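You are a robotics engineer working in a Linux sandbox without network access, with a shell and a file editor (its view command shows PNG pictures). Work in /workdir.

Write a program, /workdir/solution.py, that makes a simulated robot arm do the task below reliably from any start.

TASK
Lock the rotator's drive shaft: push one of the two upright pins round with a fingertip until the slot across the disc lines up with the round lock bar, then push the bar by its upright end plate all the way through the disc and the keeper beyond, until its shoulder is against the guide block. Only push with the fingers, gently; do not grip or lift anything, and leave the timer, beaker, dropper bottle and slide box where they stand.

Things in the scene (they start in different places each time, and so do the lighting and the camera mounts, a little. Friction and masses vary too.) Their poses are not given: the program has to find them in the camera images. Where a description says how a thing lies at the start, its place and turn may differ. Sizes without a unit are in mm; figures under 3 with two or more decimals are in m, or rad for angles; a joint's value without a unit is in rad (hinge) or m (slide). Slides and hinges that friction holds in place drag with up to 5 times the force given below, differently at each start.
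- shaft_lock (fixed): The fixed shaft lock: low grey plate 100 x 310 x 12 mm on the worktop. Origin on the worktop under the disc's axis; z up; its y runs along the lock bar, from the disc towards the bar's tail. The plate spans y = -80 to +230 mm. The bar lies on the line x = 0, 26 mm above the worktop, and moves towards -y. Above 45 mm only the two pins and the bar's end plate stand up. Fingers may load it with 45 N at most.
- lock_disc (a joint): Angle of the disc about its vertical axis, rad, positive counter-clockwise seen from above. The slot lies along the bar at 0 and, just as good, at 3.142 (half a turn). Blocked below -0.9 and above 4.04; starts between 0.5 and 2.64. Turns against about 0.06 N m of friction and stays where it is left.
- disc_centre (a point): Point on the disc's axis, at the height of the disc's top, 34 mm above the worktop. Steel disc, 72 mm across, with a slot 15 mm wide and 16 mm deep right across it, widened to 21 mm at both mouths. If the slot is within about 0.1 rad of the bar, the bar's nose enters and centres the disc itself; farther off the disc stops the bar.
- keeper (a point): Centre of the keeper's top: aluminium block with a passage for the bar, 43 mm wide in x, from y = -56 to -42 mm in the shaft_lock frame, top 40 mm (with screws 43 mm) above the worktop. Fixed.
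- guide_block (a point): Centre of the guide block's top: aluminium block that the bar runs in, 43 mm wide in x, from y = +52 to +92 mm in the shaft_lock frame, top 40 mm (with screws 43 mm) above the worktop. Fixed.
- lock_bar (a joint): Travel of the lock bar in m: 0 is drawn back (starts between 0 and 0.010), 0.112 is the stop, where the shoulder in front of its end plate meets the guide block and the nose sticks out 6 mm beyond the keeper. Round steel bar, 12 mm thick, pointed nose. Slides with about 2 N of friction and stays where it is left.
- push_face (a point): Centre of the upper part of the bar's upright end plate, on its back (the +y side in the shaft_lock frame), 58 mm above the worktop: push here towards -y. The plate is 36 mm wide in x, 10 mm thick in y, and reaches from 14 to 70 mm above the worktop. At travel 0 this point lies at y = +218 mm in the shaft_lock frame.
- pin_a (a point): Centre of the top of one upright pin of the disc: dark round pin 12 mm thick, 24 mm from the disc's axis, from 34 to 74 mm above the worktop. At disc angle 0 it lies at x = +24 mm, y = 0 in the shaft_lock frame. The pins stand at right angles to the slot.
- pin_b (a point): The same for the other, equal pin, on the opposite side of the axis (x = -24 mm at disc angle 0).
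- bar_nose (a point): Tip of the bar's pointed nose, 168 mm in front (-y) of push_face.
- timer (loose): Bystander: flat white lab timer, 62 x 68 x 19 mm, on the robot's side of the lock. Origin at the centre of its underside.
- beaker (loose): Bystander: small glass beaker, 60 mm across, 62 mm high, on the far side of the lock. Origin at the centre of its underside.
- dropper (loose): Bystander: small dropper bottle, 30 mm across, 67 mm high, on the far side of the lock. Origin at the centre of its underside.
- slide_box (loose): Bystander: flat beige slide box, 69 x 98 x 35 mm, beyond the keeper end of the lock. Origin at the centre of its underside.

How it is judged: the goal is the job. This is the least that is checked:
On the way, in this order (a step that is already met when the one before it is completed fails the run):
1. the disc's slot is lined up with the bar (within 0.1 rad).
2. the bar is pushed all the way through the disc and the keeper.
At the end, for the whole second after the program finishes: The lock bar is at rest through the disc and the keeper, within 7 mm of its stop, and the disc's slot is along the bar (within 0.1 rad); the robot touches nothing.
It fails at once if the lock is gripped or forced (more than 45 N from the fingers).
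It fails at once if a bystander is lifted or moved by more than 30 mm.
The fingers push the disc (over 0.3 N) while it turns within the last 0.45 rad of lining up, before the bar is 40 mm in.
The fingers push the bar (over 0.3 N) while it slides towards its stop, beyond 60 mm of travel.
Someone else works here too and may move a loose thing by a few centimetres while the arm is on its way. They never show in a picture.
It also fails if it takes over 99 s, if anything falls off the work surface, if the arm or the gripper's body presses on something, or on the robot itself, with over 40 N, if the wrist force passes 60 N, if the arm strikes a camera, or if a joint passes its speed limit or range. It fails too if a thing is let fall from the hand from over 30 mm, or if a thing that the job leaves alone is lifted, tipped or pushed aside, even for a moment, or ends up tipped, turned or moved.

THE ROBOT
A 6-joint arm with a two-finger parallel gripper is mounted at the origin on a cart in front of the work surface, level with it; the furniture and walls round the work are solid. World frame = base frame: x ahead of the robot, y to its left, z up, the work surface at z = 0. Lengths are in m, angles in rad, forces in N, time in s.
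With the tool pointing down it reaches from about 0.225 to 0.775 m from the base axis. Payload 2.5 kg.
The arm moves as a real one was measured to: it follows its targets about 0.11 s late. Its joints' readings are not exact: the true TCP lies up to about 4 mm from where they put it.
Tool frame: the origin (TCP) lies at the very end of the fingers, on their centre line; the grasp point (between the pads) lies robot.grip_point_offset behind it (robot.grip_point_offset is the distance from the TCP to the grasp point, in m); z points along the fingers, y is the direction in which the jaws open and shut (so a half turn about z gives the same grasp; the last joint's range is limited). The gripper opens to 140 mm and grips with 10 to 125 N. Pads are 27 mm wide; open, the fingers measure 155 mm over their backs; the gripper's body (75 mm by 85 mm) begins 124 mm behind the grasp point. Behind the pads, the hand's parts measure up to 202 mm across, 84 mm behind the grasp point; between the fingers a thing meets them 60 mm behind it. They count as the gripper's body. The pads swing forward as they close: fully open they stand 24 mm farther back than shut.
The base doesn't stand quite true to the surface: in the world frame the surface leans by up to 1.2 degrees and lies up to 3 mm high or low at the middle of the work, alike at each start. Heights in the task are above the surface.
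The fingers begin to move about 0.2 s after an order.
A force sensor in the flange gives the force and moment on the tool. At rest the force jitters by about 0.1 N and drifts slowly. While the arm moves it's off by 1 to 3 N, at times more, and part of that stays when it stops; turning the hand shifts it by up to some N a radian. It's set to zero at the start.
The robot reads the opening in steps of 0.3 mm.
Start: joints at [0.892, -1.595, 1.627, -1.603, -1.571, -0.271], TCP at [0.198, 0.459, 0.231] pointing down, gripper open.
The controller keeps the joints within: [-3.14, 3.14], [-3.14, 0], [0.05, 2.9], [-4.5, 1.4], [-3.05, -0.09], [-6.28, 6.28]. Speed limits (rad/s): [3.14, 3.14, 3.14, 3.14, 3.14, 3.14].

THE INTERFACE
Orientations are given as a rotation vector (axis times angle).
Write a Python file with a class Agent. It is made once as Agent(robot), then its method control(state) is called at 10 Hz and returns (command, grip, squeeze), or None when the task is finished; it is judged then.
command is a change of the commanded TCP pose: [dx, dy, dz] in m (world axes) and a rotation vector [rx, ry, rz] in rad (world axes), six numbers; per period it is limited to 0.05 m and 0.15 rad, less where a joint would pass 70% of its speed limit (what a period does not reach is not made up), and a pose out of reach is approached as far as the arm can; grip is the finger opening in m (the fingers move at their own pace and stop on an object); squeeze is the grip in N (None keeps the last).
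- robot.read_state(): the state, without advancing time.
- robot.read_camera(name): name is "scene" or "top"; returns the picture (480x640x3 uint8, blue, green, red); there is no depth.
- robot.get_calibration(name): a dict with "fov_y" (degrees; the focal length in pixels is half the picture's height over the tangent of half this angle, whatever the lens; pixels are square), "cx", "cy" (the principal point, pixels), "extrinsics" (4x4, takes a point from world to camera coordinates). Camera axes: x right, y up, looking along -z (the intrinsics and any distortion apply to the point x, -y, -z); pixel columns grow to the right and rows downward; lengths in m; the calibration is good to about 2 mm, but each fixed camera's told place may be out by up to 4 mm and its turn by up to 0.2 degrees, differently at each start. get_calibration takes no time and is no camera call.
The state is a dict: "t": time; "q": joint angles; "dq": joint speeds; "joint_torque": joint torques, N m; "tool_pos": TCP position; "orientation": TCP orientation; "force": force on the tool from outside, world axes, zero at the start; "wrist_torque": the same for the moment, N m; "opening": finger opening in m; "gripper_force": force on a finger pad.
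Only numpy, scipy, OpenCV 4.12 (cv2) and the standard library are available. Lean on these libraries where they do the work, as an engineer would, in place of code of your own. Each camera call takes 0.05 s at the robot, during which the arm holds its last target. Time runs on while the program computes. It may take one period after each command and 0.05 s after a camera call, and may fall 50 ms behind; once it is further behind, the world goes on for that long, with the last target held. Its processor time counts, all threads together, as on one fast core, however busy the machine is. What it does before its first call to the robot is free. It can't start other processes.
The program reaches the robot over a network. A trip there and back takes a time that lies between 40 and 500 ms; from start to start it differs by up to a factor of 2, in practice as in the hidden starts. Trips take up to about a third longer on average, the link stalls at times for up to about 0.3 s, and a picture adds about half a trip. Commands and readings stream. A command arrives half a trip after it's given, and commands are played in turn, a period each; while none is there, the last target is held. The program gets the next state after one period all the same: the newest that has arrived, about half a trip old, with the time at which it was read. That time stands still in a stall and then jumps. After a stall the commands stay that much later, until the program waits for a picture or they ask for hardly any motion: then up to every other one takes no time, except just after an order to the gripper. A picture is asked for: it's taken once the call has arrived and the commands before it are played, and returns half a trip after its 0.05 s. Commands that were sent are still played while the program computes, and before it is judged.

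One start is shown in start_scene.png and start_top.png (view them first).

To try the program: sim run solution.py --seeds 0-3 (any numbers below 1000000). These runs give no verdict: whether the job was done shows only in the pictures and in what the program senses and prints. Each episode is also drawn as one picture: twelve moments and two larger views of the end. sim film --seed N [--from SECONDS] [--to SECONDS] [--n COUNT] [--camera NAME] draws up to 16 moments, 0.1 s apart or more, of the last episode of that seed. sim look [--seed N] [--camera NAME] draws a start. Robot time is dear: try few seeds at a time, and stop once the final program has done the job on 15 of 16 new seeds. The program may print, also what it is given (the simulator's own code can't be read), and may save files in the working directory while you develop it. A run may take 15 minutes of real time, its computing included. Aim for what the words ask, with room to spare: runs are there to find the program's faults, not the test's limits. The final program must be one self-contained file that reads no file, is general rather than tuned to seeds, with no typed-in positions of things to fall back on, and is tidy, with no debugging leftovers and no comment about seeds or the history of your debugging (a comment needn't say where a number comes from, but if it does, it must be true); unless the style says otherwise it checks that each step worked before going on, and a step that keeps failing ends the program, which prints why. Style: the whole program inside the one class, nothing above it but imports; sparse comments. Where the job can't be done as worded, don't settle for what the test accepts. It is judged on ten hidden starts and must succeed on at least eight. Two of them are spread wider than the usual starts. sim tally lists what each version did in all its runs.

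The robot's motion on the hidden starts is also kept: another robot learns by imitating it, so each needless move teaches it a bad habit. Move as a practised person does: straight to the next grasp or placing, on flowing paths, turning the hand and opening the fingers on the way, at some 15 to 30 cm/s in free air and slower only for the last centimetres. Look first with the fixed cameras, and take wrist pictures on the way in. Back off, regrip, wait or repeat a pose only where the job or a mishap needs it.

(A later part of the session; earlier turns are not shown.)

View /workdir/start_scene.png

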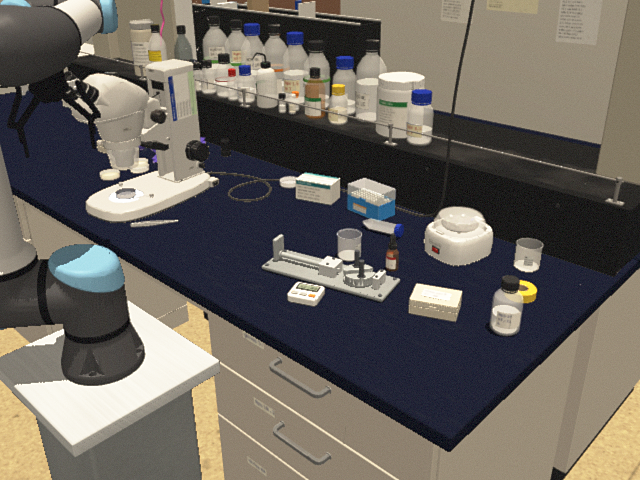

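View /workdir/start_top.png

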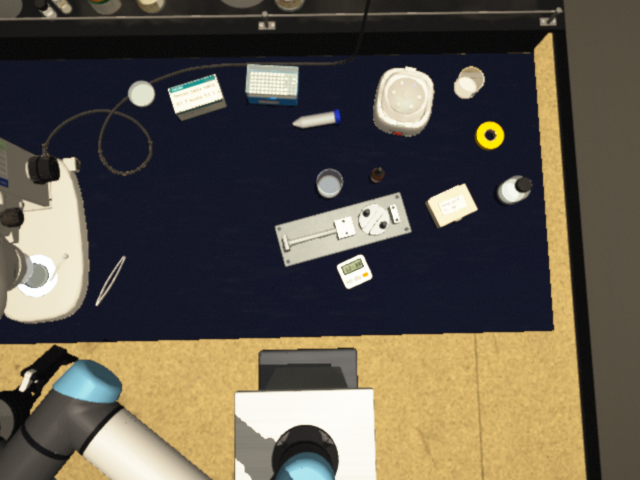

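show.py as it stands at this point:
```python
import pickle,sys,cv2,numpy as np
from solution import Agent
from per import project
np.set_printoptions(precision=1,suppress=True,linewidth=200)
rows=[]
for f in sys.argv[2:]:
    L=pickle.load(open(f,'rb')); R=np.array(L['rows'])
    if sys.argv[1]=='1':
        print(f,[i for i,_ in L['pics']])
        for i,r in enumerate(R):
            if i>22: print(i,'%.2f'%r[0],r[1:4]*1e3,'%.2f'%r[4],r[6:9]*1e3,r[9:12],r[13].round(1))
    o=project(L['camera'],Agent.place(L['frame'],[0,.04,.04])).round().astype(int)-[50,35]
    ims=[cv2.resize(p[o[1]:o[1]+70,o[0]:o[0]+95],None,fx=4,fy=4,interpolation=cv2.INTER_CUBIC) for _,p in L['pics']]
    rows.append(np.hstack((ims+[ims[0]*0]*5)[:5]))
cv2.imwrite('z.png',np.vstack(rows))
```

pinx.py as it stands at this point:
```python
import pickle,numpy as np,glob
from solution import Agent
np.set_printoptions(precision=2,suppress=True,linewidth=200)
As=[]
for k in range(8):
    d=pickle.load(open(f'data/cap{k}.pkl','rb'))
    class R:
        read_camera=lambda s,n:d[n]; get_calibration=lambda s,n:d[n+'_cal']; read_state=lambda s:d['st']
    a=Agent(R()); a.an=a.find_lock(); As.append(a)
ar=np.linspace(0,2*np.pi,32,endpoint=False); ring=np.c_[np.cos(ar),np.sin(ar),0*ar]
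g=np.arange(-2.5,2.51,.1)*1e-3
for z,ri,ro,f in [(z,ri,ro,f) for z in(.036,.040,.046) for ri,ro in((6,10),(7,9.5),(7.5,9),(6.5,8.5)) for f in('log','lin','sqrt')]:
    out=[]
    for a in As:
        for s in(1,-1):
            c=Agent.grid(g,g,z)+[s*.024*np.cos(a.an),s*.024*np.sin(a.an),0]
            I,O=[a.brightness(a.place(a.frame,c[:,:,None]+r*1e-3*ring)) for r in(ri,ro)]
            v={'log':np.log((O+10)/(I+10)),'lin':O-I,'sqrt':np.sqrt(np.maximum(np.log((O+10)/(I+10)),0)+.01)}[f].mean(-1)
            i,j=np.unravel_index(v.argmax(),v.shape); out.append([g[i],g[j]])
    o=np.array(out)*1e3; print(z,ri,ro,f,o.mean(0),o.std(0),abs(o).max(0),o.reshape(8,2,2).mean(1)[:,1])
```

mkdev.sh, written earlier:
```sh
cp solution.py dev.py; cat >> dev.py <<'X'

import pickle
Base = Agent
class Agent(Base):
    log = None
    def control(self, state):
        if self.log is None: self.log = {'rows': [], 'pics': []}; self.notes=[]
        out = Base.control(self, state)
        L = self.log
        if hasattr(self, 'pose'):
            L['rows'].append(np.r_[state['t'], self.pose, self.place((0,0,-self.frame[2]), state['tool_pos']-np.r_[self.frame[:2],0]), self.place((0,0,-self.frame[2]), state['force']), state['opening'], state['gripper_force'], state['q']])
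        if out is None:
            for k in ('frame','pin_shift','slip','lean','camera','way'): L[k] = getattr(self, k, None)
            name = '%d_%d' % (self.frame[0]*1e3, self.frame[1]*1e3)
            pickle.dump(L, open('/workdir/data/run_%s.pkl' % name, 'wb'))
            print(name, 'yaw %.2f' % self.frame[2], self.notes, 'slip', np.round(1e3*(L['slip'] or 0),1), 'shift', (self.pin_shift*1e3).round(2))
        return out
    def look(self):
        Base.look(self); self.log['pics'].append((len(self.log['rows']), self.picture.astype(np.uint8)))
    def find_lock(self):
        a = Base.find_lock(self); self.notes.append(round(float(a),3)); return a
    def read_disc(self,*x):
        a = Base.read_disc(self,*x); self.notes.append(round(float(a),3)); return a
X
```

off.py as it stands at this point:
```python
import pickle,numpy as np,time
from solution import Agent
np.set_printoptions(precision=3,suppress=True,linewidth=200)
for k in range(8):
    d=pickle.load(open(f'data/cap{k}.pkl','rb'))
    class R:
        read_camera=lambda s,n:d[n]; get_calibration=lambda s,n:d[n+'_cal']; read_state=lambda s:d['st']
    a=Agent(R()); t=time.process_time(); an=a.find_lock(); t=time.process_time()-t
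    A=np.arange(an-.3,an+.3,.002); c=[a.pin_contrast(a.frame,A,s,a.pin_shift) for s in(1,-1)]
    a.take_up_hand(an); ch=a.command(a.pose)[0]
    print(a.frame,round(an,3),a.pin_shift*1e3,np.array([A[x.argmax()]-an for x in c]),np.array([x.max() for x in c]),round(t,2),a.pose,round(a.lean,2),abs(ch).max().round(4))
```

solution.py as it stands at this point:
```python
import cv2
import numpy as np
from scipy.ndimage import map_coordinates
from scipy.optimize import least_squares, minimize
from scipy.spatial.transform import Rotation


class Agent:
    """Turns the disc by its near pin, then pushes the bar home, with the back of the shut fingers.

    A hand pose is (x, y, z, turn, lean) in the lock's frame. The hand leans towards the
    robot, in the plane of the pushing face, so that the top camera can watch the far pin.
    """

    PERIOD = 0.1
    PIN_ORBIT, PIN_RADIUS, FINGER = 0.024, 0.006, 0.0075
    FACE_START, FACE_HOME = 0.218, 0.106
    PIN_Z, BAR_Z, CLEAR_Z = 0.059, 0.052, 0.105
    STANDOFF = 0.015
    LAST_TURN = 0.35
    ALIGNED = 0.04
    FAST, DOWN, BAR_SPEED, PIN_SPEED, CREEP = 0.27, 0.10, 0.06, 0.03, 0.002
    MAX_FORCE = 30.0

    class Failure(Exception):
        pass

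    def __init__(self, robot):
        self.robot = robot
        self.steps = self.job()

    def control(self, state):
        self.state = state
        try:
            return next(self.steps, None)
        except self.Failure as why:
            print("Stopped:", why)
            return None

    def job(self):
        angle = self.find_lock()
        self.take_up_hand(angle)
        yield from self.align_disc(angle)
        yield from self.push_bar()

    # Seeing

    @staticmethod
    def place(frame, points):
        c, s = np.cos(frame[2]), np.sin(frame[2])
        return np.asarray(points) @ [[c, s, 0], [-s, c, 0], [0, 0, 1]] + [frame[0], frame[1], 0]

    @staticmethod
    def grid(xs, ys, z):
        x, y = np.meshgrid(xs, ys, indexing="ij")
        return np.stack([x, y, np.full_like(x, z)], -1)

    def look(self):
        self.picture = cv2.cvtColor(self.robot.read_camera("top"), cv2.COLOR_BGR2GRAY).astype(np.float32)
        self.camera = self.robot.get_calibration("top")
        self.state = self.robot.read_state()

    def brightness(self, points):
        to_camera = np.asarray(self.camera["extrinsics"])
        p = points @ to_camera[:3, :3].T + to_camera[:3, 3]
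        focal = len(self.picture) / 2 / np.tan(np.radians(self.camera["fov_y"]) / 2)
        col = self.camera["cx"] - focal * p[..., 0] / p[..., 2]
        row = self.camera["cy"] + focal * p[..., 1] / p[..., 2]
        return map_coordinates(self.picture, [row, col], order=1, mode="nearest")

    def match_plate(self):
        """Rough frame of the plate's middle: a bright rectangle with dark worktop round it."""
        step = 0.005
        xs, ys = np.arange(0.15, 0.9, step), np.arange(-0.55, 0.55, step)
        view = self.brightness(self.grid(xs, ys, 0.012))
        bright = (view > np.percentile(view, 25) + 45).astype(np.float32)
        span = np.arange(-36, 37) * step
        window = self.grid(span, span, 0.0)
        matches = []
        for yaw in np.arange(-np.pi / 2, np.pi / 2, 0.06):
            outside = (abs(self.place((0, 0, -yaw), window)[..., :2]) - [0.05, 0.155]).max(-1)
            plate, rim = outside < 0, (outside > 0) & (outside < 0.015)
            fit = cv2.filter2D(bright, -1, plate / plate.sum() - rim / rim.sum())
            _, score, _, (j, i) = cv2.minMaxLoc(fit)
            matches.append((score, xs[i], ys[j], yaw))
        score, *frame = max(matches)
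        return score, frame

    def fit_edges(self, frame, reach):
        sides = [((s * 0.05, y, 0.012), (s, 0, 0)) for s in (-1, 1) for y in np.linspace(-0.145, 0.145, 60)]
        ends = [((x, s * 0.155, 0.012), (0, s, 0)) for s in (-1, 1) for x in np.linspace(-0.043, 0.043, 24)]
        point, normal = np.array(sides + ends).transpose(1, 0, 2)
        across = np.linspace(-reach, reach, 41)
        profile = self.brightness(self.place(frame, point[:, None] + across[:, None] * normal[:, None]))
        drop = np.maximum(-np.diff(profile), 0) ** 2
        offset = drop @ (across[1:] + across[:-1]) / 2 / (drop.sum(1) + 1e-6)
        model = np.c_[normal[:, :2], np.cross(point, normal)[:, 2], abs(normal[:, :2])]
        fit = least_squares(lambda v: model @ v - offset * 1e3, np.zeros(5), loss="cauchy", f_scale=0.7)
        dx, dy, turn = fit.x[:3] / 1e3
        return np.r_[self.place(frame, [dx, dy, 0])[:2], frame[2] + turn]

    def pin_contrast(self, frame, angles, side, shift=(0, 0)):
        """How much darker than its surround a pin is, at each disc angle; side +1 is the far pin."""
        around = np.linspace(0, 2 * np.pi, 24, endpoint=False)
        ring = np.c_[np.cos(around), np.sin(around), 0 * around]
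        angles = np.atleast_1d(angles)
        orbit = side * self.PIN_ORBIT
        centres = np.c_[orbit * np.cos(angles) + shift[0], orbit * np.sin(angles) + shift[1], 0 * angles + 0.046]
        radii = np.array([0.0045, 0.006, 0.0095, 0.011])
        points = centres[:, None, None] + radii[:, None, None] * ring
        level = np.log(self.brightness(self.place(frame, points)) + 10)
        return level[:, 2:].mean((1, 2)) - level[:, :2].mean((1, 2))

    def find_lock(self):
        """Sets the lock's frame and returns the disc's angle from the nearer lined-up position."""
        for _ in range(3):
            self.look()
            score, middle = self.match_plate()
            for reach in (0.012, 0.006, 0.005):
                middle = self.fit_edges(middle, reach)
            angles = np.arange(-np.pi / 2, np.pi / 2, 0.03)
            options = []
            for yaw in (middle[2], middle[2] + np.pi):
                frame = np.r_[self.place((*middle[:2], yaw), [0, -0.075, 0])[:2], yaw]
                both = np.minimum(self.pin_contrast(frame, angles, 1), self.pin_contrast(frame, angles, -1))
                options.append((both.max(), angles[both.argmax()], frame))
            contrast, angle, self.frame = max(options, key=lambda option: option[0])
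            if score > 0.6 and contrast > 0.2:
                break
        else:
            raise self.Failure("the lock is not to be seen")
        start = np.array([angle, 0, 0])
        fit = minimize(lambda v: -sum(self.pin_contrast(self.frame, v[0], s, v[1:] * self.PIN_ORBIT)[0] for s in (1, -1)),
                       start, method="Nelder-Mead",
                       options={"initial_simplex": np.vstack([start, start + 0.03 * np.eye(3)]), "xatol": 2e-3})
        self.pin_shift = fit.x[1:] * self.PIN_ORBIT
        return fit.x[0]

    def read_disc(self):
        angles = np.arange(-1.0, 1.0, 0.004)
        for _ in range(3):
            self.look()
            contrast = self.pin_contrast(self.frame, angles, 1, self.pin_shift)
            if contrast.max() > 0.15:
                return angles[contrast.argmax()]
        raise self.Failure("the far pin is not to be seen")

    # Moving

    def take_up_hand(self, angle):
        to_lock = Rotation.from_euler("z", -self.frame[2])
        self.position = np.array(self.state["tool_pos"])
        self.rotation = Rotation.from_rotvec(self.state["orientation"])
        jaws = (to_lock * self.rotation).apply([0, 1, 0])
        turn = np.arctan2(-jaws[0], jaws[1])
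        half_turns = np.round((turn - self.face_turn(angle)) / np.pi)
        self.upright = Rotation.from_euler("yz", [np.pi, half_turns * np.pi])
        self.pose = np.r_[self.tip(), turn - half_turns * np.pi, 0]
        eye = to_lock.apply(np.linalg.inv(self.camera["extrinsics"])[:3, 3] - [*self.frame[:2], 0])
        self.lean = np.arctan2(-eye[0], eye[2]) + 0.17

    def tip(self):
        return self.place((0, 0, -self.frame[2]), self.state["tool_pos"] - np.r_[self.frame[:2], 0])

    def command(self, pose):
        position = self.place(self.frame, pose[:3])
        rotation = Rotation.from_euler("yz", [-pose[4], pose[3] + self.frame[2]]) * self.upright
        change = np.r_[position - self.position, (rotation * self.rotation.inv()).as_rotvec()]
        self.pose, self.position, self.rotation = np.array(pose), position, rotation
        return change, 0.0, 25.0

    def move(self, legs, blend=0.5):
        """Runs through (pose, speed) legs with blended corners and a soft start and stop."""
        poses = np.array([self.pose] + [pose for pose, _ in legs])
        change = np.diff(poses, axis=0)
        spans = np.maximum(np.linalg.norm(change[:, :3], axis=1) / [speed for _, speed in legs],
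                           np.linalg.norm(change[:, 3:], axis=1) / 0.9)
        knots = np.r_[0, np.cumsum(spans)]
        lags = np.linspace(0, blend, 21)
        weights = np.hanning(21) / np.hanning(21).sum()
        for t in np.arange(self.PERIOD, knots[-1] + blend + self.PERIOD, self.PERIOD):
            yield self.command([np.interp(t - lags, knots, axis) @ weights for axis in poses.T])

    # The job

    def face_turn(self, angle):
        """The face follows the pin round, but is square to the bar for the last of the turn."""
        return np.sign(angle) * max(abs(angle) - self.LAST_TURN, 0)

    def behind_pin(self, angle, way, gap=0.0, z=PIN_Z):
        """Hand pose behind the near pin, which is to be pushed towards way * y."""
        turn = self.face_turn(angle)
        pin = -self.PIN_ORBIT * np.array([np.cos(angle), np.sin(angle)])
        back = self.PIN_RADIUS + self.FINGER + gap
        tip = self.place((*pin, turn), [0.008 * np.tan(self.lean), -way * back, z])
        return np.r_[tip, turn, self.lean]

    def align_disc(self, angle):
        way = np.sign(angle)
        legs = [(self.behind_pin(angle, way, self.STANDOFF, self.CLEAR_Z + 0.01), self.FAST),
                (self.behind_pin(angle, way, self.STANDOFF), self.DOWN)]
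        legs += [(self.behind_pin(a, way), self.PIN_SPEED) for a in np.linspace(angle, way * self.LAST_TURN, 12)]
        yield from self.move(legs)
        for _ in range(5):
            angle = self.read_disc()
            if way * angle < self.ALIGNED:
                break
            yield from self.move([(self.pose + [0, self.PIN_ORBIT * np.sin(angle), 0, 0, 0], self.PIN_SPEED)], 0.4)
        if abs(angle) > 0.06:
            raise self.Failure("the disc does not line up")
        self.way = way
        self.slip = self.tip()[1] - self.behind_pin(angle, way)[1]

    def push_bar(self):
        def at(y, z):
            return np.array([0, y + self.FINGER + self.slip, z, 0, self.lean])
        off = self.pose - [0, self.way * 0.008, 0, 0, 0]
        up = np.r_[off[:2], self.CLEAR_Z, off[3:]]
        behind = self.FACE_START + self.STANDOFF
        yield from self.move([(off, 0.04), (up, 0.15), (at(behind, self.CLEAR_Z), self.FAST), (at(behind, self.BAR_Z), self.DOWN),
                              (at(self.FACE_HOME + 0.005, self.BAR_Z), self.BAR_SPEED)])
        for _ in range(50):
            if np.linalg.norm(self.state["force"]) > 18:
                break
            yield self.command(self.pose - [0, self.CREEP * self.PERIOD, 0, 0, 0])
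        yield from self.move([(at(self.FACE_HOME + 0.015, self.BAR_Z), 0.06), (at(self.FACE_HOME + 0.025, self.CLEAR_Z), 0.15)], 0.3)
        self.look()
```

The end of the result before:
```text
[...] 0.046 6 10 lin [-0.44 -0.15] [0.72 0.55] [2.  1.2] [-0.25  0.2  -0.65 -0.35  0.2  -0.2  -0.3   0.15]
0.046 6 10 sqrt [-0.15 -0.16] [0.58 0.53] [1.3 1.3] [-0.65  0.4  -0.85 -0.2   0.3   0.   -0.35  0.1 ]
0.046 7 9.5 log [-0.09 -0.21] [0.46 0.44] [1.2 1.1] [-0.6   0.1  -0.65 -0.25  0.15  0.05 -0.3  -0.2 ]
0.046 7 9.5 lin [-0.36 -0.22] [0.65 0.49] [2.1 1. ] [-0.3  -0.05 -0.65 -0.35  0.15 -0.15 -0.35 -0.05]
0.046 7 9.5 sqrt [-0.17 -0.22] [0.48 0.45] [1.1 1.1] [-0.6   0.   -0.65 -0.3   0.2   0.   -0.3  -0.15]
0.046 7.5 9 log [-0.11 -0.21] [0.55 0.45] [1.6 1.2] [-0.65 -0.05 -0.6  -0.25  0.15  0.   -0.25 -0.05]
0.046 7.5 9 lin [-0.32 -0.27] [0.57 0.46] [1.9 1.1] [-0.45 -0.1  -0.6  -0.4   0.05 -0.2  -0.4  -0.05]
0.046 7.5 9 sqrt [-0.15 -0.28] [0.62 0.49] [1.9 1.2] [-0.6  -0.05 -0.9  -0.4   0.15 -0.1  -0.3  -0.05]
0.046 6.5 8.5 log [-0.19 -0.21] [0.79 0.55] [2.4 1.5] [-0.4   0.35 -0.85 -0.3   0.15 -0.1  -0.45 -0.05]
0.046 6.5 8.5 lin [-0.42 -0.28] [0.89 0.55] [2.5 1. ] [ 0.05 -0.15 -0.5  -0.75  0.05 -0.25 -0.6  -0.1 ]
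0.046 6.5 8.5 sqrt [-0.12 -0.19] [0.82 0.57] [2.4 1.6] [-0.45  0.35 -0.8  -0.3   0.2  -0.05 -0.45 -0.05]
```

```bash
cd /workdir; python3 - <<'E'
s=open('solution.py').read()
s=s.replace("import least_squares, minimize","import least_squares")
a=s.index("    PERIOD = 0.1"); b=s.index("    # Seeing")
s=s[:a]+'''    PERIOD = 0.1
    PIN_ORBIT, PIN_RADIUS, FINGER = 0.024, 0.006, 0.0075
    FACE_START, FACE_HOME = 0.218, 0.106
    PIN_Z, BAR_Z, CLEAR_Z = 0.057, 0.052, 0.105
    STANDOFF = 0.015
    LAST_TURN, ALIGNED = 0.35, 0.045
    FAST, VERTICAL, BAR_SPEED, PIN_SPEED, CREEP = 0.27, 0.12, 0.07, 0.03, 0.008
    MAX_FORCE = 33.0

    class Failure(Exception):
        pass

    def __init__(self, robot):
        self.robot = robot
        self.offset = 0.0  # along the bar, from the lock as seen to the lock as touched
        self.steps = self.job()

    def control(self, state):
        self.state = state
        try:
            return next(self.steps, None)
        except self.Failure as why:
            print("Stopped:", why)
            return None

    def job(self):
        angle = self.find_lock()
        self.take_up_hand(angle)
        for tries_left in (2, 1, 0):
            try:
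                if abs(angle) > self.ALIGNED:
                    yield from self.align_disc(angle)
                yield from self.push_bar()
                break
            except self.Failure as why:
                yield from self.move(self.way_out() + [(self.behind_bar(0.15, self.CLEAR_Z), self.FAST)])
                if not tries_left:
                    raise
                print("Trying again:", why)
                self.look()
                contrast, angle = self.find_pins(self.frame)
                if contrast < 0.12:
                    raise self.Failure("the pins are not to be seen")
        yield from self.move(self.way_out())

'''+s[b:]
a=s.index("    def pin_contrast"); b=s.index("    # Moving")
s=s[:a]+'''    def pin_contrast(self, frame, angles):
        """How sharply a dark pin's outline shows at each of these angles round the disc's axis."""
        around = np.linspace(0, 2 * np.pi, 32, endpoint=False)
        ring = np.c_[np.cos(around), np.sin(around), np.zeros_like(around)]
        centres = np.c_[self.PIN_ORBIT * np.cos(angles), self.PIN_ORBIT * np.sin(angles), np.full_like(angles, 0.046)]
        inner, outer = (self.brightness(self.place(frame, centres[:, None] + r * ring)) for r in (0.007, 0.0095))
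        return np.log((outer + 10) / (inner + 10)).mean(1)

    def find_pins(self, frame):
        """Contrast of the pair of pins, and the disc's angle from the nearer lined-up position."""
        angles = np.arange(-np.pi / 2, np.pi / 2, 0.01)
        far, near = self.pin_contrast(frame, angles), self.pin_contrast(frame, angles + np.pi)
        best = (far + near).argmax()
        return min(far[best], near[best]), angles[best]

    def find_lock(self):
        """Sets the lock's frame and returns the disc's angle."""
        for _ in range(3):
            self.look()
            score, middle = self.match_plate()
            for reach in (0.012, 0.006, 0.005):
                middle = self.fit_edges(middle, reach)
            self.frame = np.r_[self.place(middle, [0, -0.075, 0])[:2], middle[2]]
            contrast, angle = self.find_pins(self.frame)
            if score > 0.6 and contrast > 0.12:
                return angle
        raise self.Failure("the lock and its pins are not to be seen")

    def read_far_pin(self):
        self.look()
        angles = np.arange(-1.0, 1.0, 0.004)
        contrast = self.pin_contrast(self.frame, angles)
        if contrast.max() < 0.12:
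            raise self.Failure("the far pin is not where the push should have brought it")
        return angles[contrast.argmax()]

'''+s[b:]
a=s.index("    # The job")
s=s[:a]+'''    def guarded(self, commands):
        for command in commands:
            yield command
            if np.linalg.norm(self.state["force"]) > self.MAX_FORCE:
                raise self.Failure("the fingers met too much resistance")

    def way_out(self):
        """Legs that take the fingers back off what they pushed, then up over the lock."""
        if self.pose[2] > self.CLEAR_Z - 0.01:
            return [(self.pose, self.FAST)]
        back = self.pose + np.r_[self.place((0, 0, self.pose[3]), [0, -self.way * 0.009, 0]), 0, 0]
        return [(back, 0.05), (np.r_[back[:2], self.CLEAR_Z, back[3:]], 0.15)]

    # The job

    def face_turn(self, angle):
        """The face follows the pin round, but is square to the bar for the last of the turn."""
        return 1.15 * np.sign(angle) * max(abs(angle) - self.LAST_TURN, 0)

    def behind_pin(self, angle, gap=0.0, z=PIN_Z):
        """Hand pose behind the near pin, which is to be pushed towards self.way * y."""
        turn = self.face_turn(angle)
        pin = [-self.PIN_ORBIT * np.cos(angle), -self.PIN_ORBIT * np.sin(angle) + self.offset]
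        back = self.PIN_RADIUS + self.FINGER + gap
        # The face drifts outwards as it goes, so that its friction does not jam the pin inwards.
        inwards = 0.008 * np.tan(self.lean) + 0.003 * (abs(angle) - 0.6) + 0.3 * gap
        return np.r_[self.place((*pin, turn), [inwards, -self.way * back, z]), turn, self.lean]

    def behind_bar(self, face_y, z=BAR_Z):
        return np.array([0, face_y + self.FINGER + self.offset, z, 0, self.lean])

    def align_disc(self, angle):
        """Pushes the pin most of the way, then by what the camera shows to be left."""
        self.way = np.sign(angle)
        arc = np.linspace(angle, np.clip(angle, -self.LAST_TURN, self.LAST_TURN), 12)
        legs = [(self.behind_pin(angle, self.STANDOFF, self.CLEAR_Z + 0.01), self.FAST),
                (self.behind_pin(angle, self.STANDOFF), self.VERTICAL)]
        yield from self.guarded(self.move(legs + [(self.behind_pin(a), self.PIN_SPEED) for a in arc]))
        angle = self.read_far_pin()
        for _ in range(4):
            if self.way * angle < self.ALIGNED:
                break
            rolling = self.PIN_ORBIT * (1 - np.cos(angle)) + self.PIN_RADIUS * abs(angle)
            target = self.pose + [-rolling, self.PIN_ORBIT * np.sin(angle), 0, 0, 0]
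            yield from self.guarded(self.move([(target, self.PIN_SPEED)], blend=0.4))
            angle = self.read_far_pin()
        if self.way * angle > self.ALIGNED:
            raise self.Failure("the disc does not follow the finger")
        self.offset += self.tip()[1] - self.behind_pin(angle)[1]
        if abs(angle) > self.ALIGNED:
            raise self.Failure("the disc went past the lined-up position")

    def push_bar(self):
        """Pushes the bar to where its stop should be, then presses on until the stop is felt."""
        start, home = self.FACE_START + self.STANDOFF, self.behind_bar(self.FACE_HOME)
        legs = self.way_out() + [(self.behind_bar(start, self.CLEAR_Z), self.FAST),
                                 (self.behind_bar(start), self.VERTICAL),
                                 (self.behind_bar(self.FACE_HOME + 0.006), self.BAR_SPEED),
                                 (home, 0.02)]
        self.way = -1
        drag = []
        for command in self.guarded(self.move(legs)):
            _, y, z = self.tip()
            if 0.01 < y - home[1] < 0.09 and z < self.BAR_Z + 0.005:
                drag.append(self.state["gripper_force"])
            yield command
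        for _ in range(50):
            short = self.tip()[1] - home[1]
            if abs(short) < 0.005 and drag and self.state["gripper_force"] > np.median(drag) + 1.2:
                return
            # The arm is stiff and the readings are late: a short lead bounds the force on the stop.
            y = max(self.pose[1] - self.CREEP * self.PERIOD, self.tip()[1] - 0.003, home[1] - 0.008)
            yield self.command(np.r_[home[0], min(y, self.pose[1]), home[2:]])
        raise self.Failure("the bar's stop was not felt where it should be")
'''
open('solution.py','w').write(s)
m=open('mkdev.sh').read()
m=m.replace("'pin_shift','slip'","'offset'").replace("'slip', np.round(1e3*(L['slip'] or 0),1), 'shift', (self.pin_shift*1e3).round(2)","'offset', np.round(1e3*self.offset,1)").replace("read_disc","read_far_pin")
m=m.replace("    def find_lock","""    def job(self):
        yield from Base.job(self)
        self.look(); self.notes.append(('end', np.round(self.find_pins(self.frame),3).tolist()))
    def find_lock""")
open('mkdev.sh','w').write(m)
E
cat > off.py <<'E'
import pickle,numpy as np,time,cv2
from solution import Agent
np.set_printoptions(precision=3,suppress=True,linewidth=200)
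for k in range(8):
    d=pickle.load(open(f'data/cap{k}.pkl','rb'))
    class R:
        read_camera=lambda s,n:d[n]; get_calibration=lambda s,n:d[n+'_cal']; read_state=lambda s:d['st']
    a=Agent(R()); an=a.find_lock()
    A=np.arange(0,6.28,.01); c=a.pin_contrast(a.frame,A); m=abs(np.sin(A-an))>.5
    print(a.frame,np.array(a.find_pins(a.frame)),c[m].max().round(3))
E
python3 off.py
cat > st.py <<'E'
import pickle,sys,numpy as np
for f in sys.argv[1:]:
    L=pickle.load(open(f,'rb')); R=np.array(L['rows']); ip=[i for i,_ in L['pics']]
    g=R[:,13]; F=np.linalg.norm(R[:,9:12],axis=1); k=np.argmax((R[:,7]>.2)&(R[:,8]<.06))
    c=np.argmax((g>.3)&(R[:,8]<.07)); b=R[k:]; low=b[b[:,8]<.06]
    dr=np.median(low[(low[:,7]>.13)&(low[:,7]<.2),13]); i=np.argmax(low[:,13]>dr+.5)
    print(f[9:-4].ljust(9),'pin F %.0f g %.1f | drag %.1f stop err %.1f gmax %.1f Fmax %.0f'%(F[:k].max(),g[20:k].max(),dr,(low[:,7].min()-.1135-L['offset'])*1e3,g[k:].max(),F[k:].max()),'q min/max',R[:,14:].min(0).round(1)[1:5],R[:,14:].max(0).round(1)[1:5], 'closed at',np.argmax(R[:,12]<.002))
E
rm data/run*; sh mkdev.sh; sim run dev.py --seeds 2-5; python3 st.py data/run*; python3 show.py 0 data/run*
```

View /workdir/z.png

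```text
[ 0.588 -0.144  0.058] [ 0.369 -1.381] 0.049
[ 0.543 -0.02  -0.121] [0.382 1.149] 0.039
[ 0.582 -0.077 -0.312] [ 0.393 -0.891] 0.017
[ 0.46  -0.022  0.292] [0.443 0.699] 0.006
[ 0.473 -0.057 -0.26 ] [ 0.408 -1.341] 0.006
[0.449 0.042 0.266] [0.396 0.629] 0.012
[ 0.538 -0.031  0.076] [ 0.405 -0.521] 0.062
[ 0.435 -0.089 -0.378] [0.486 1.149] 0.008
seed 2: ran (15.91 s, 0.11 s of it while the program computed)
  peaks (forces smoothed over 0.04 s; joint_speed as a share of its limit): {'wrist_N': 13.73, 'joint_speed': 0.35}
  printed:
    587_-143 yaw 0.06 [-1.381, -0.58, -0.036, ('end', [0.371, 0.009])] offset -4.4
seed 3: ran (16.57 s, 0.12 s of it while the program computed)
  peaks (forces smoothed over 0.04 s; joint_speed as a share of its limit): {'wrist_N': 18.26, 'joint_speed': 0.29}
  printed:
    460_-22 yaw 0.29 [0.699, 0.492, 0.028, ('end', [0.434, 0.039])] offset 3.1
seed 4: ran (16.2 s, 0.12 s of it while the program computed)
  peaks (forces smoothed over 0.04 s; joint_speed as a share of its limit): {'wrist_N': 22.59, 'joint_speed': 0.34}
  printed:
    473_-57 yaw -0.26 [-1.341, -0.404, -0.016, ('end', [0.405, -0.011])] offset -1.0
seed 5: ran (15.82 s, 0.12 s of it while the program computed)
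  peaks (forces smoothed over 0.04 s; joint_speed as a share of its limit): {'wrist_N': 18.61, 'joint_speed': 0.29}
  printed:
    449_41 yaw 0.27 [0.629, 0.384, 0.0, ('end', [0.38, -0.001])] offset -0.3
seed 2 drawn, picture: /workdir/pics/film_14_2.png
seed 3 drawn, picture: /workdir/pics/film_14_3.png
seed 4 drawn, picture: /workdir/pics/film_14_4.png
seed 5 drawn, picture: /workdir/pics/film_14_5.png
4 run
449_41    pin F 12 g 4.3 | drag 3.2 stop err -1.5 gmax 9.1 Fmax 18 q min/max [-2.   1.6 -2.4 -1.6] [-1.6  2.4 -1.6 -1.4] closed at 12
460_-22   pin F 7 g 3.0 | drag 4.5 stop err -1.5 gmax 8.9 Fmax 18 q min/max [-2.   1.6 -2.4 -1.6] [-1.6  2.4 -1.6 -1.4] closed at 12
473_-57   pin F 11 g 3.0 | drag 4.3 stop err -0.5 gmax 9.4 Fmax 26 q min/max [-1.8  1.6 -2.4 -1.8] [-1.4  2.3 -1.6 -1.5] closed at 12
587_-143  pin F 16 g 6.1 | drag 2.0 stop err 1.4 gmax 6.7 Fmax 15 q min/max [-1.7  1.6 -2.5 -1.8] [-1.3  2.1 -1.6 -1.4] closed at 12
```

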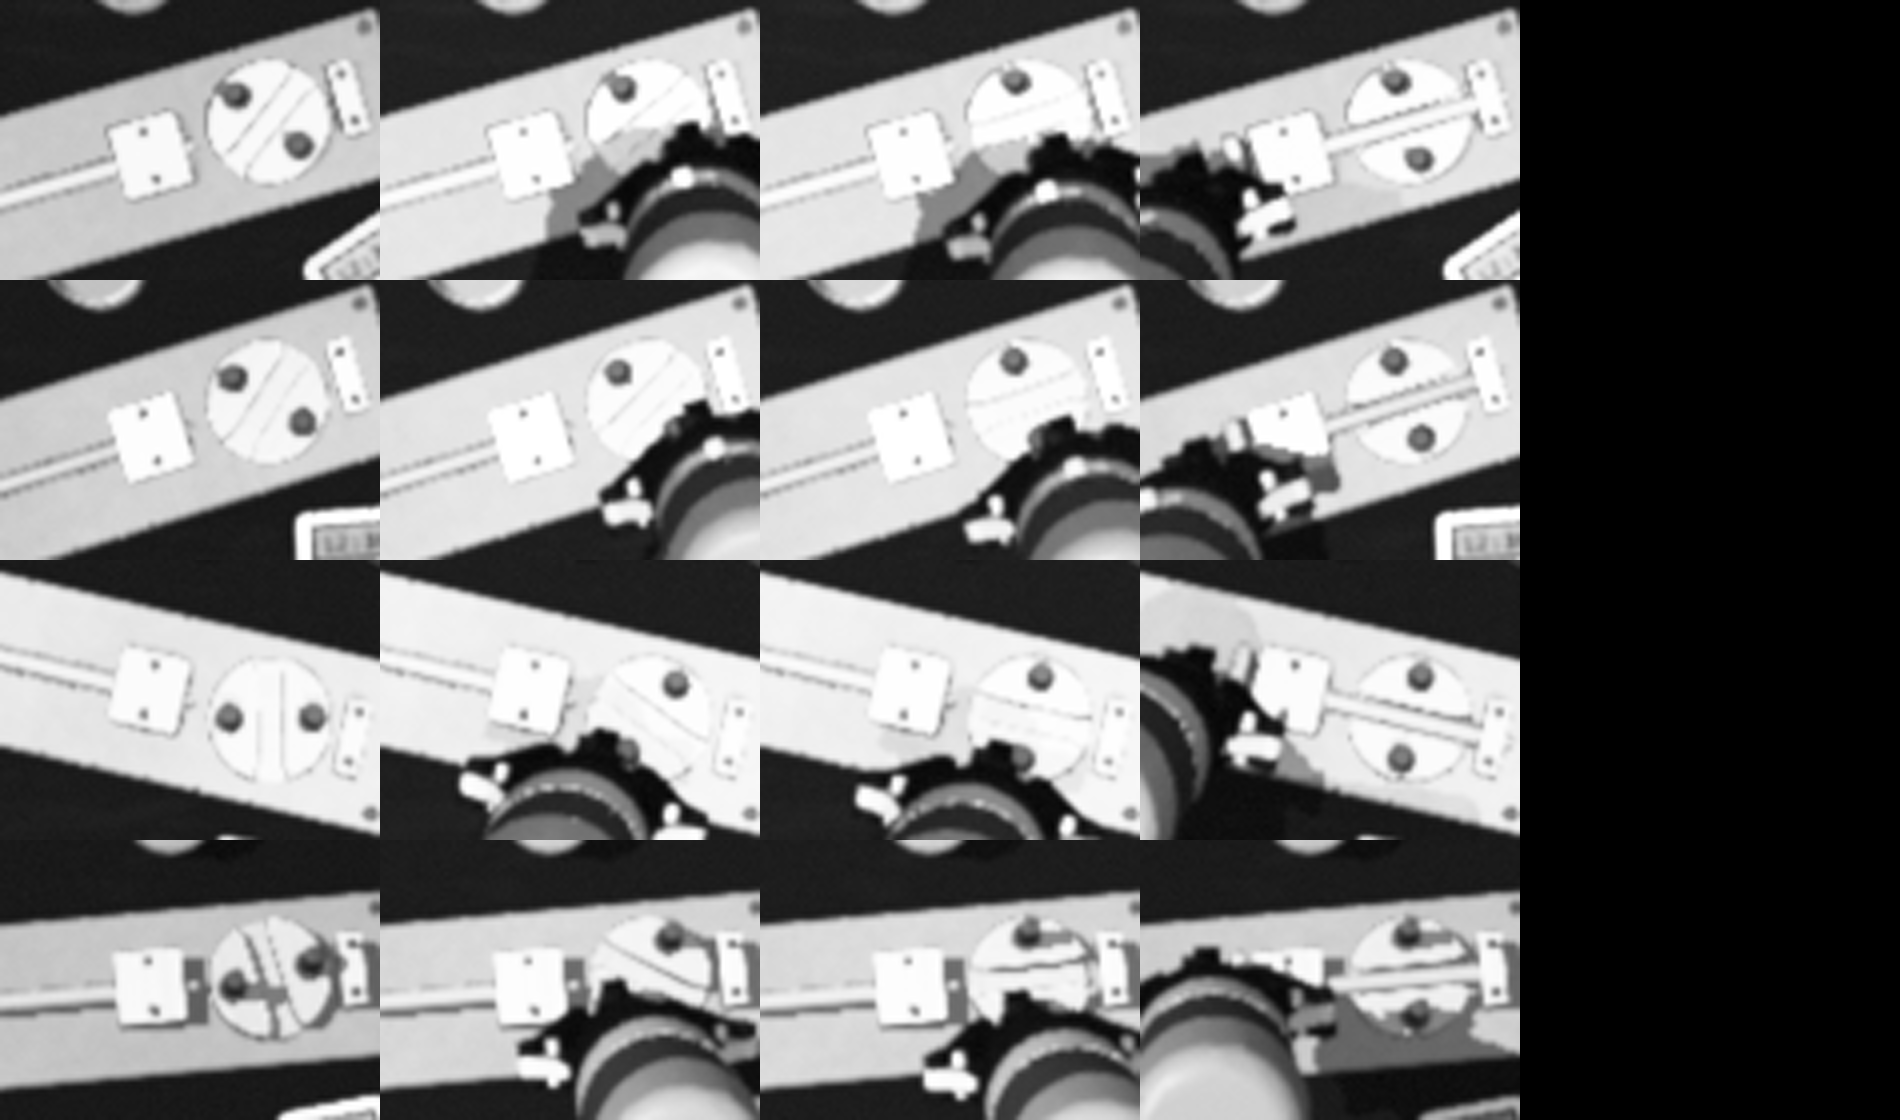

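```bash
cd /workdir; cat > pinx.py <<'E'
import pickle,numpy as np,glob
from solution import Agent
np.set_printoptions(precision=0,suppress=True,linewidth=220)
C=[]
def mk(p,L):
    a=Agent(None); a.picture=p.astype(np.float32); a.camera=L['camera']; a.frame=L['frame']; return a
for f in sorted(glob.glob('data/run*')):
    L=pickle.load(open(f,'rb')); P=[mk(p,L) for _,p in L['pics']]
    e=P[-1].find_pins(L['frame'])[1]; s=P[0].find_pins(L['frame'])[1]
    C.append([(P[-2],e),(P[-1],e),(P[-1],e+np.pi),(P[0],s),(P[0],s+np.pi)])
ar=np.linspace(0,2*np.pi,32,endpoint=False); ring=np.c_[np.cos(ar),np.sin(ar),0*ar]
def est(a,an,ri,ro,f,z=.046):
    A=an+np.arange(-.15,.15,.003); c=np.c_[.024*np.cos(A),.024*np.sin(A),z+0*A]
    I,O=[a.brightness(a.place(a.frame,c[:,None]+r*1e-3*ring)) for r in(ri,ro)]
    v={'log':np.log((O+10)/(I+10)),'lin':O-I,'sq':np.maximum(O-I,0)**2}[f].mean(-1)
    return A[v.argmax()]-an
for ri,ro in((7,9.5),(7.5,10),(8,10),(6.5,9),(6,10),(7,11),(8,11)):
  for f in('log','lin','sq'):
    o=np.array([[est(a,an,ri,ro,f) for a,an in c] for c in C])*1e3
    print(ri,ro,f,'rms %.1f max %.0f'%(np.sqrt((o**2).mean()),abs(o).max()),o[:,0],o[:,1])
E
python3 pinx.py
```

```text
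7 9.5 log rms 20.9 max 57 [  0.  -9.  -6. -45.] [  0. -12.  -3. -24.]
7 9.5 lin rms 23.8 max 66 [  0. -12.  -3. -24.] [  0. -15.  -3. -15.]
7 9.5 sq rms 27.7 max 81 [  0. -12.  -6. -24.] [ -3. -15.  -3. -15.]
7.5 10 log rms 23.2 max 63 [ -9.  -3.   3. -36.] [ -9.  -3.   6. -33.]
7.5 10 lin rms 24.7 max 66 [ -6.  -9.   6. -33.] [ -9. -12.   6. -12.]
7.5 10 sq rms 28.5 max 75 [-12.  -3.   6. -30.] [-12.  -3.   6. -12.]
8 10 log rms 32.5 max 63 [  0.  18. -51. -54.] [  0.  15.  63. -12.]
8 10 lin rms 21.8 max 54 [ -6.  -6.   0. -21.] [ -9.  -9.   6. -12.]
8 10 sq rms 34.4 max 72 [ -9.  18.  72. -12.] [ -9.  12.  60. -12.]
6.5 9 log rms 21.2 max 45 [  3. -27.   9. -27.] [  0. -27.   9. -27.]
6.5 9 lin rms 32.1 max 90 [  3. -27.   6. -21.] [  0. -33.   6. -21.]
6.5 9 sq rms 33.2 max 90 [  0. -27.   6. -21.] [ -3. -33.   6. -21.]
6 10 log rms 21.7 max 45 [  9. -15.  15. -36.] [  9. -30.  15. -30.]
6 10 lin rms 23.6 max 60 [  6. -21.  12. -27.] [  0. -30.  15. -12.]
6 10 sq rms 28.1 max 84 [  0. -21.  15. -27.] [ -6. -30.  15. -12.]
7 11 log rms 21.8 max 54 [  0.  -9.  -3. -45.] [  0.  -9.  24. -45.]
7 11 lin rms 22.2 max 57 [  0. -12.   6. -42.] [  0. -12.   6. -24.]
7 11 sq rms 25.5 max 66 [ 12.  -9.  24. -45.] [  0.  -9.  24. -30.]
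8 11 log rms 49.9 max 99 [ 18.  33.  99. -81.] [ 18.  33.  96. -45.]
8 11 lin rms 23.5 max 57 [ 12.   3.   0. -30.] [ 12.  -6.   6. -24.]
8 11 sq rms 49.8 max 99 [ 24.  42.  99. -45.] [ 21.  42.  93. -45.]
```

```bash
cd /workdir; cat > piny.py <<'E'
exec(open('pinx.py').read().split("for ri,ro in")[0])
import cv2
from scipy.optimize import least_squares
ims=[]
for c in C:
    g=np.arange(.018,-.018,-.0001)
    ims.append(np.hstack([a.brightness(a.place(a.frame,Agent.grid(g,g,.036)+[.024*np.cos(an),.024*np.sin(an),0])) for a,an in c]))
cv2.imwrite('z.png',np.vstack(ims))
def est2(a,an,rc,zc,th):
    eye=np.linalg.inv(a.camera['extrinsics'])[:3,3]; eye=a.place((0,0,-a.frame[2]),eye-np.r_[a.frame[:2],0])
    c=np.array([.024*np.cos(an),.024*np.sin(an),zc])
    par=(c-eye)[:2]*(.074-zc)/(eye[2]-.074)
    r=np.linspace(.005,.013,33); P=a.brightness(a.place(a.frame,c+r[:,None]*ring[:,None]))
    gr=np.maximum(np.diff(P),0)**2; e=gr@(r[1:]+r[:-1])/2/(gr.sum(1)+1e-9)
    rise=P[:,-6:].mean(1)-P[:,:4].mean(1)
    al=ring[:,:2]@par; ac=ring[:,0]*par[1]-ring[:,1]*par[0]
    top=np.where(abs(ac)<.006,al+np.sqrt(np.maximum(.006**2-ac**2,0)),0)
    ok=(rise>th*np.percentile(rise,75))&(top<rc)
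    M=np.c_[ring[:,:2]@[-np.sin(an),np.cos(an)],ring[:,:2]@[np.cos(an),np.sin(an)],np.ones(32)][ok]
    x=least_squares(lambda v:np.r_[M@v-(e[ok]-rc)*1e3,v[1]*1.],np.zeros(3),loss='cauchy',f_scale=.4).x
    return x[0]/24,x[2]
for rc in(.008,.009,.02):
 for zc in(.036,.04):
  for th in(0,.6,.8):
    o=np.array([[est2(a,an,rc,zc,th) for a,an in c] for c in C])*1e3; r=o[...,1]; o=o[...,0]
    print(rc,zc,th,'rms %.1f max %.0f'%(np.sqrt((o**2).mean()),abs(o).max()),o[:,0],o[:,1],o[3],r.mean())
E
python3 piny.py
```

View /workdir/z.png

```text
0.008 0.036 0 rms 18.3 max 38 [  4. -14.   8. -30.] [  1. -17.  10. -24.] [-30. -24.  38.  -2.  19.] -46.90137602611294
0.008 0.036 0.6 rms 17.5 max 33 [  4. -14.   8. -30.] [  1. -17.  10. -22.] [-30. -22.  33.   1.  18.] -53.31192248573291
0.008 0.036 0.8 rms 18.1 max 48 [  6. -14.   8. -22.] [  2. -16.  10. -18.] [-22. -18. -48.   1.  19.] -128.22698226488782
0.008 0.04 0 rms 16.8 max 31 [  0. -14.   7. -24.] [ -3. -17.  10. -19.] [-24. -19.  31. -17.  31.] -45.01928895380871
0.008 0.04 0.6 rms 16.7 max 30 [  0. -14.   7. -29.] [ -3. -17.  10. -22.] [-29. -22.  25. -13.  30.] -43.36155708815842
0.008 0.04 0.8 rms 17.5 max 45 [  2. -15.   8. -17.] [ -2. -18.  10. -12.] [-17. -12. -45. -13.  31.] -110.20024039091604
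0.009 0.036 0 rms 18.4 max 40 [  6. -14.   8. -30.] [  3. -17.  10. -24.] [-30. -24.  40.   0.  16.] -1013.9684606795506
0.009 0.036 0.6 rms 17.8 max 33 [  6. -14.   8. -30.] [  3. -17.  10. -22.] [-30. -22.  33.   3.  15.] -1022.1179694106033
0.009 0.036 0.8 rms 14.3 max 23 [  7. -14.   8. -22.] [  3. -16.  10. -18.] [-22. -18. -11.   3.  14.] -1068.9306938788636
0.009 0.04 0 rms 16.4 max 32 [  2. -14.   7. -24.] [ -2. -17.  10. -19.] [-24. -19.  32. -13.  28.] -1028.8460818402998
0.009 0.04 0.6 rms 16.4 max 29 [  3. -14.   7. -29.] [ -1. -17.  10. -22.] [-29. -22.  24. -11.  28.] -1023.2572350406681
0.009 0.04 0.8 rms 13.9 max 28 [  2. -15.   8. -17.] [ -2. -18.  10. -12.] [-17. -12. -10. -11.  28.] -1067.5243442022593
0.02 0.036 0 rms 19.5 max 43 [ 11. -14.   8. -35.] [  7. -17.  10. -30.] [-35. -30.  43.   4.   8.] -11966.480786885886
0.02 0.036 0.6 rms 18.7 max 40 [  6. -14.   8. -32.] [  3. -17.  10. -26.] [-32. -26.  40.   6.   8.] -11998.899478915288
0.02 0.036 0.8 rms 26.4 max 96 [  7. -14.   8. -28.] [  3. -16.  10. -29.] [-28. -29.  96.   5.   9.] -11965.151412113508
0.02 0.04 0 rms 17.0 max 35 [  6. -14.   7. -30.] [  2. -17.  10. -25.] [-30. -25.  35. -10.  21.] -11980.153597106979
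0.02 0.04 0.6 rms 18.2 max 37 [  3. -14.   7. -37.] [ -1. -17.  10. -32.] [-37. -32.  33.  -9.  20.] -11983.054583952508
0.02 0.04 0.8 rms 25.1 max 93 [  2. -15.   8. -25.] [ -2. -18.  10. -18.] [-25. -18.  93. -11.  19.] -11974.25483991548
[ WARN:0@0.450] global loadsave.cpp:1063 imwrite_ Unsupported depth image for selected encoder is fallbacked to CV_8U.
```

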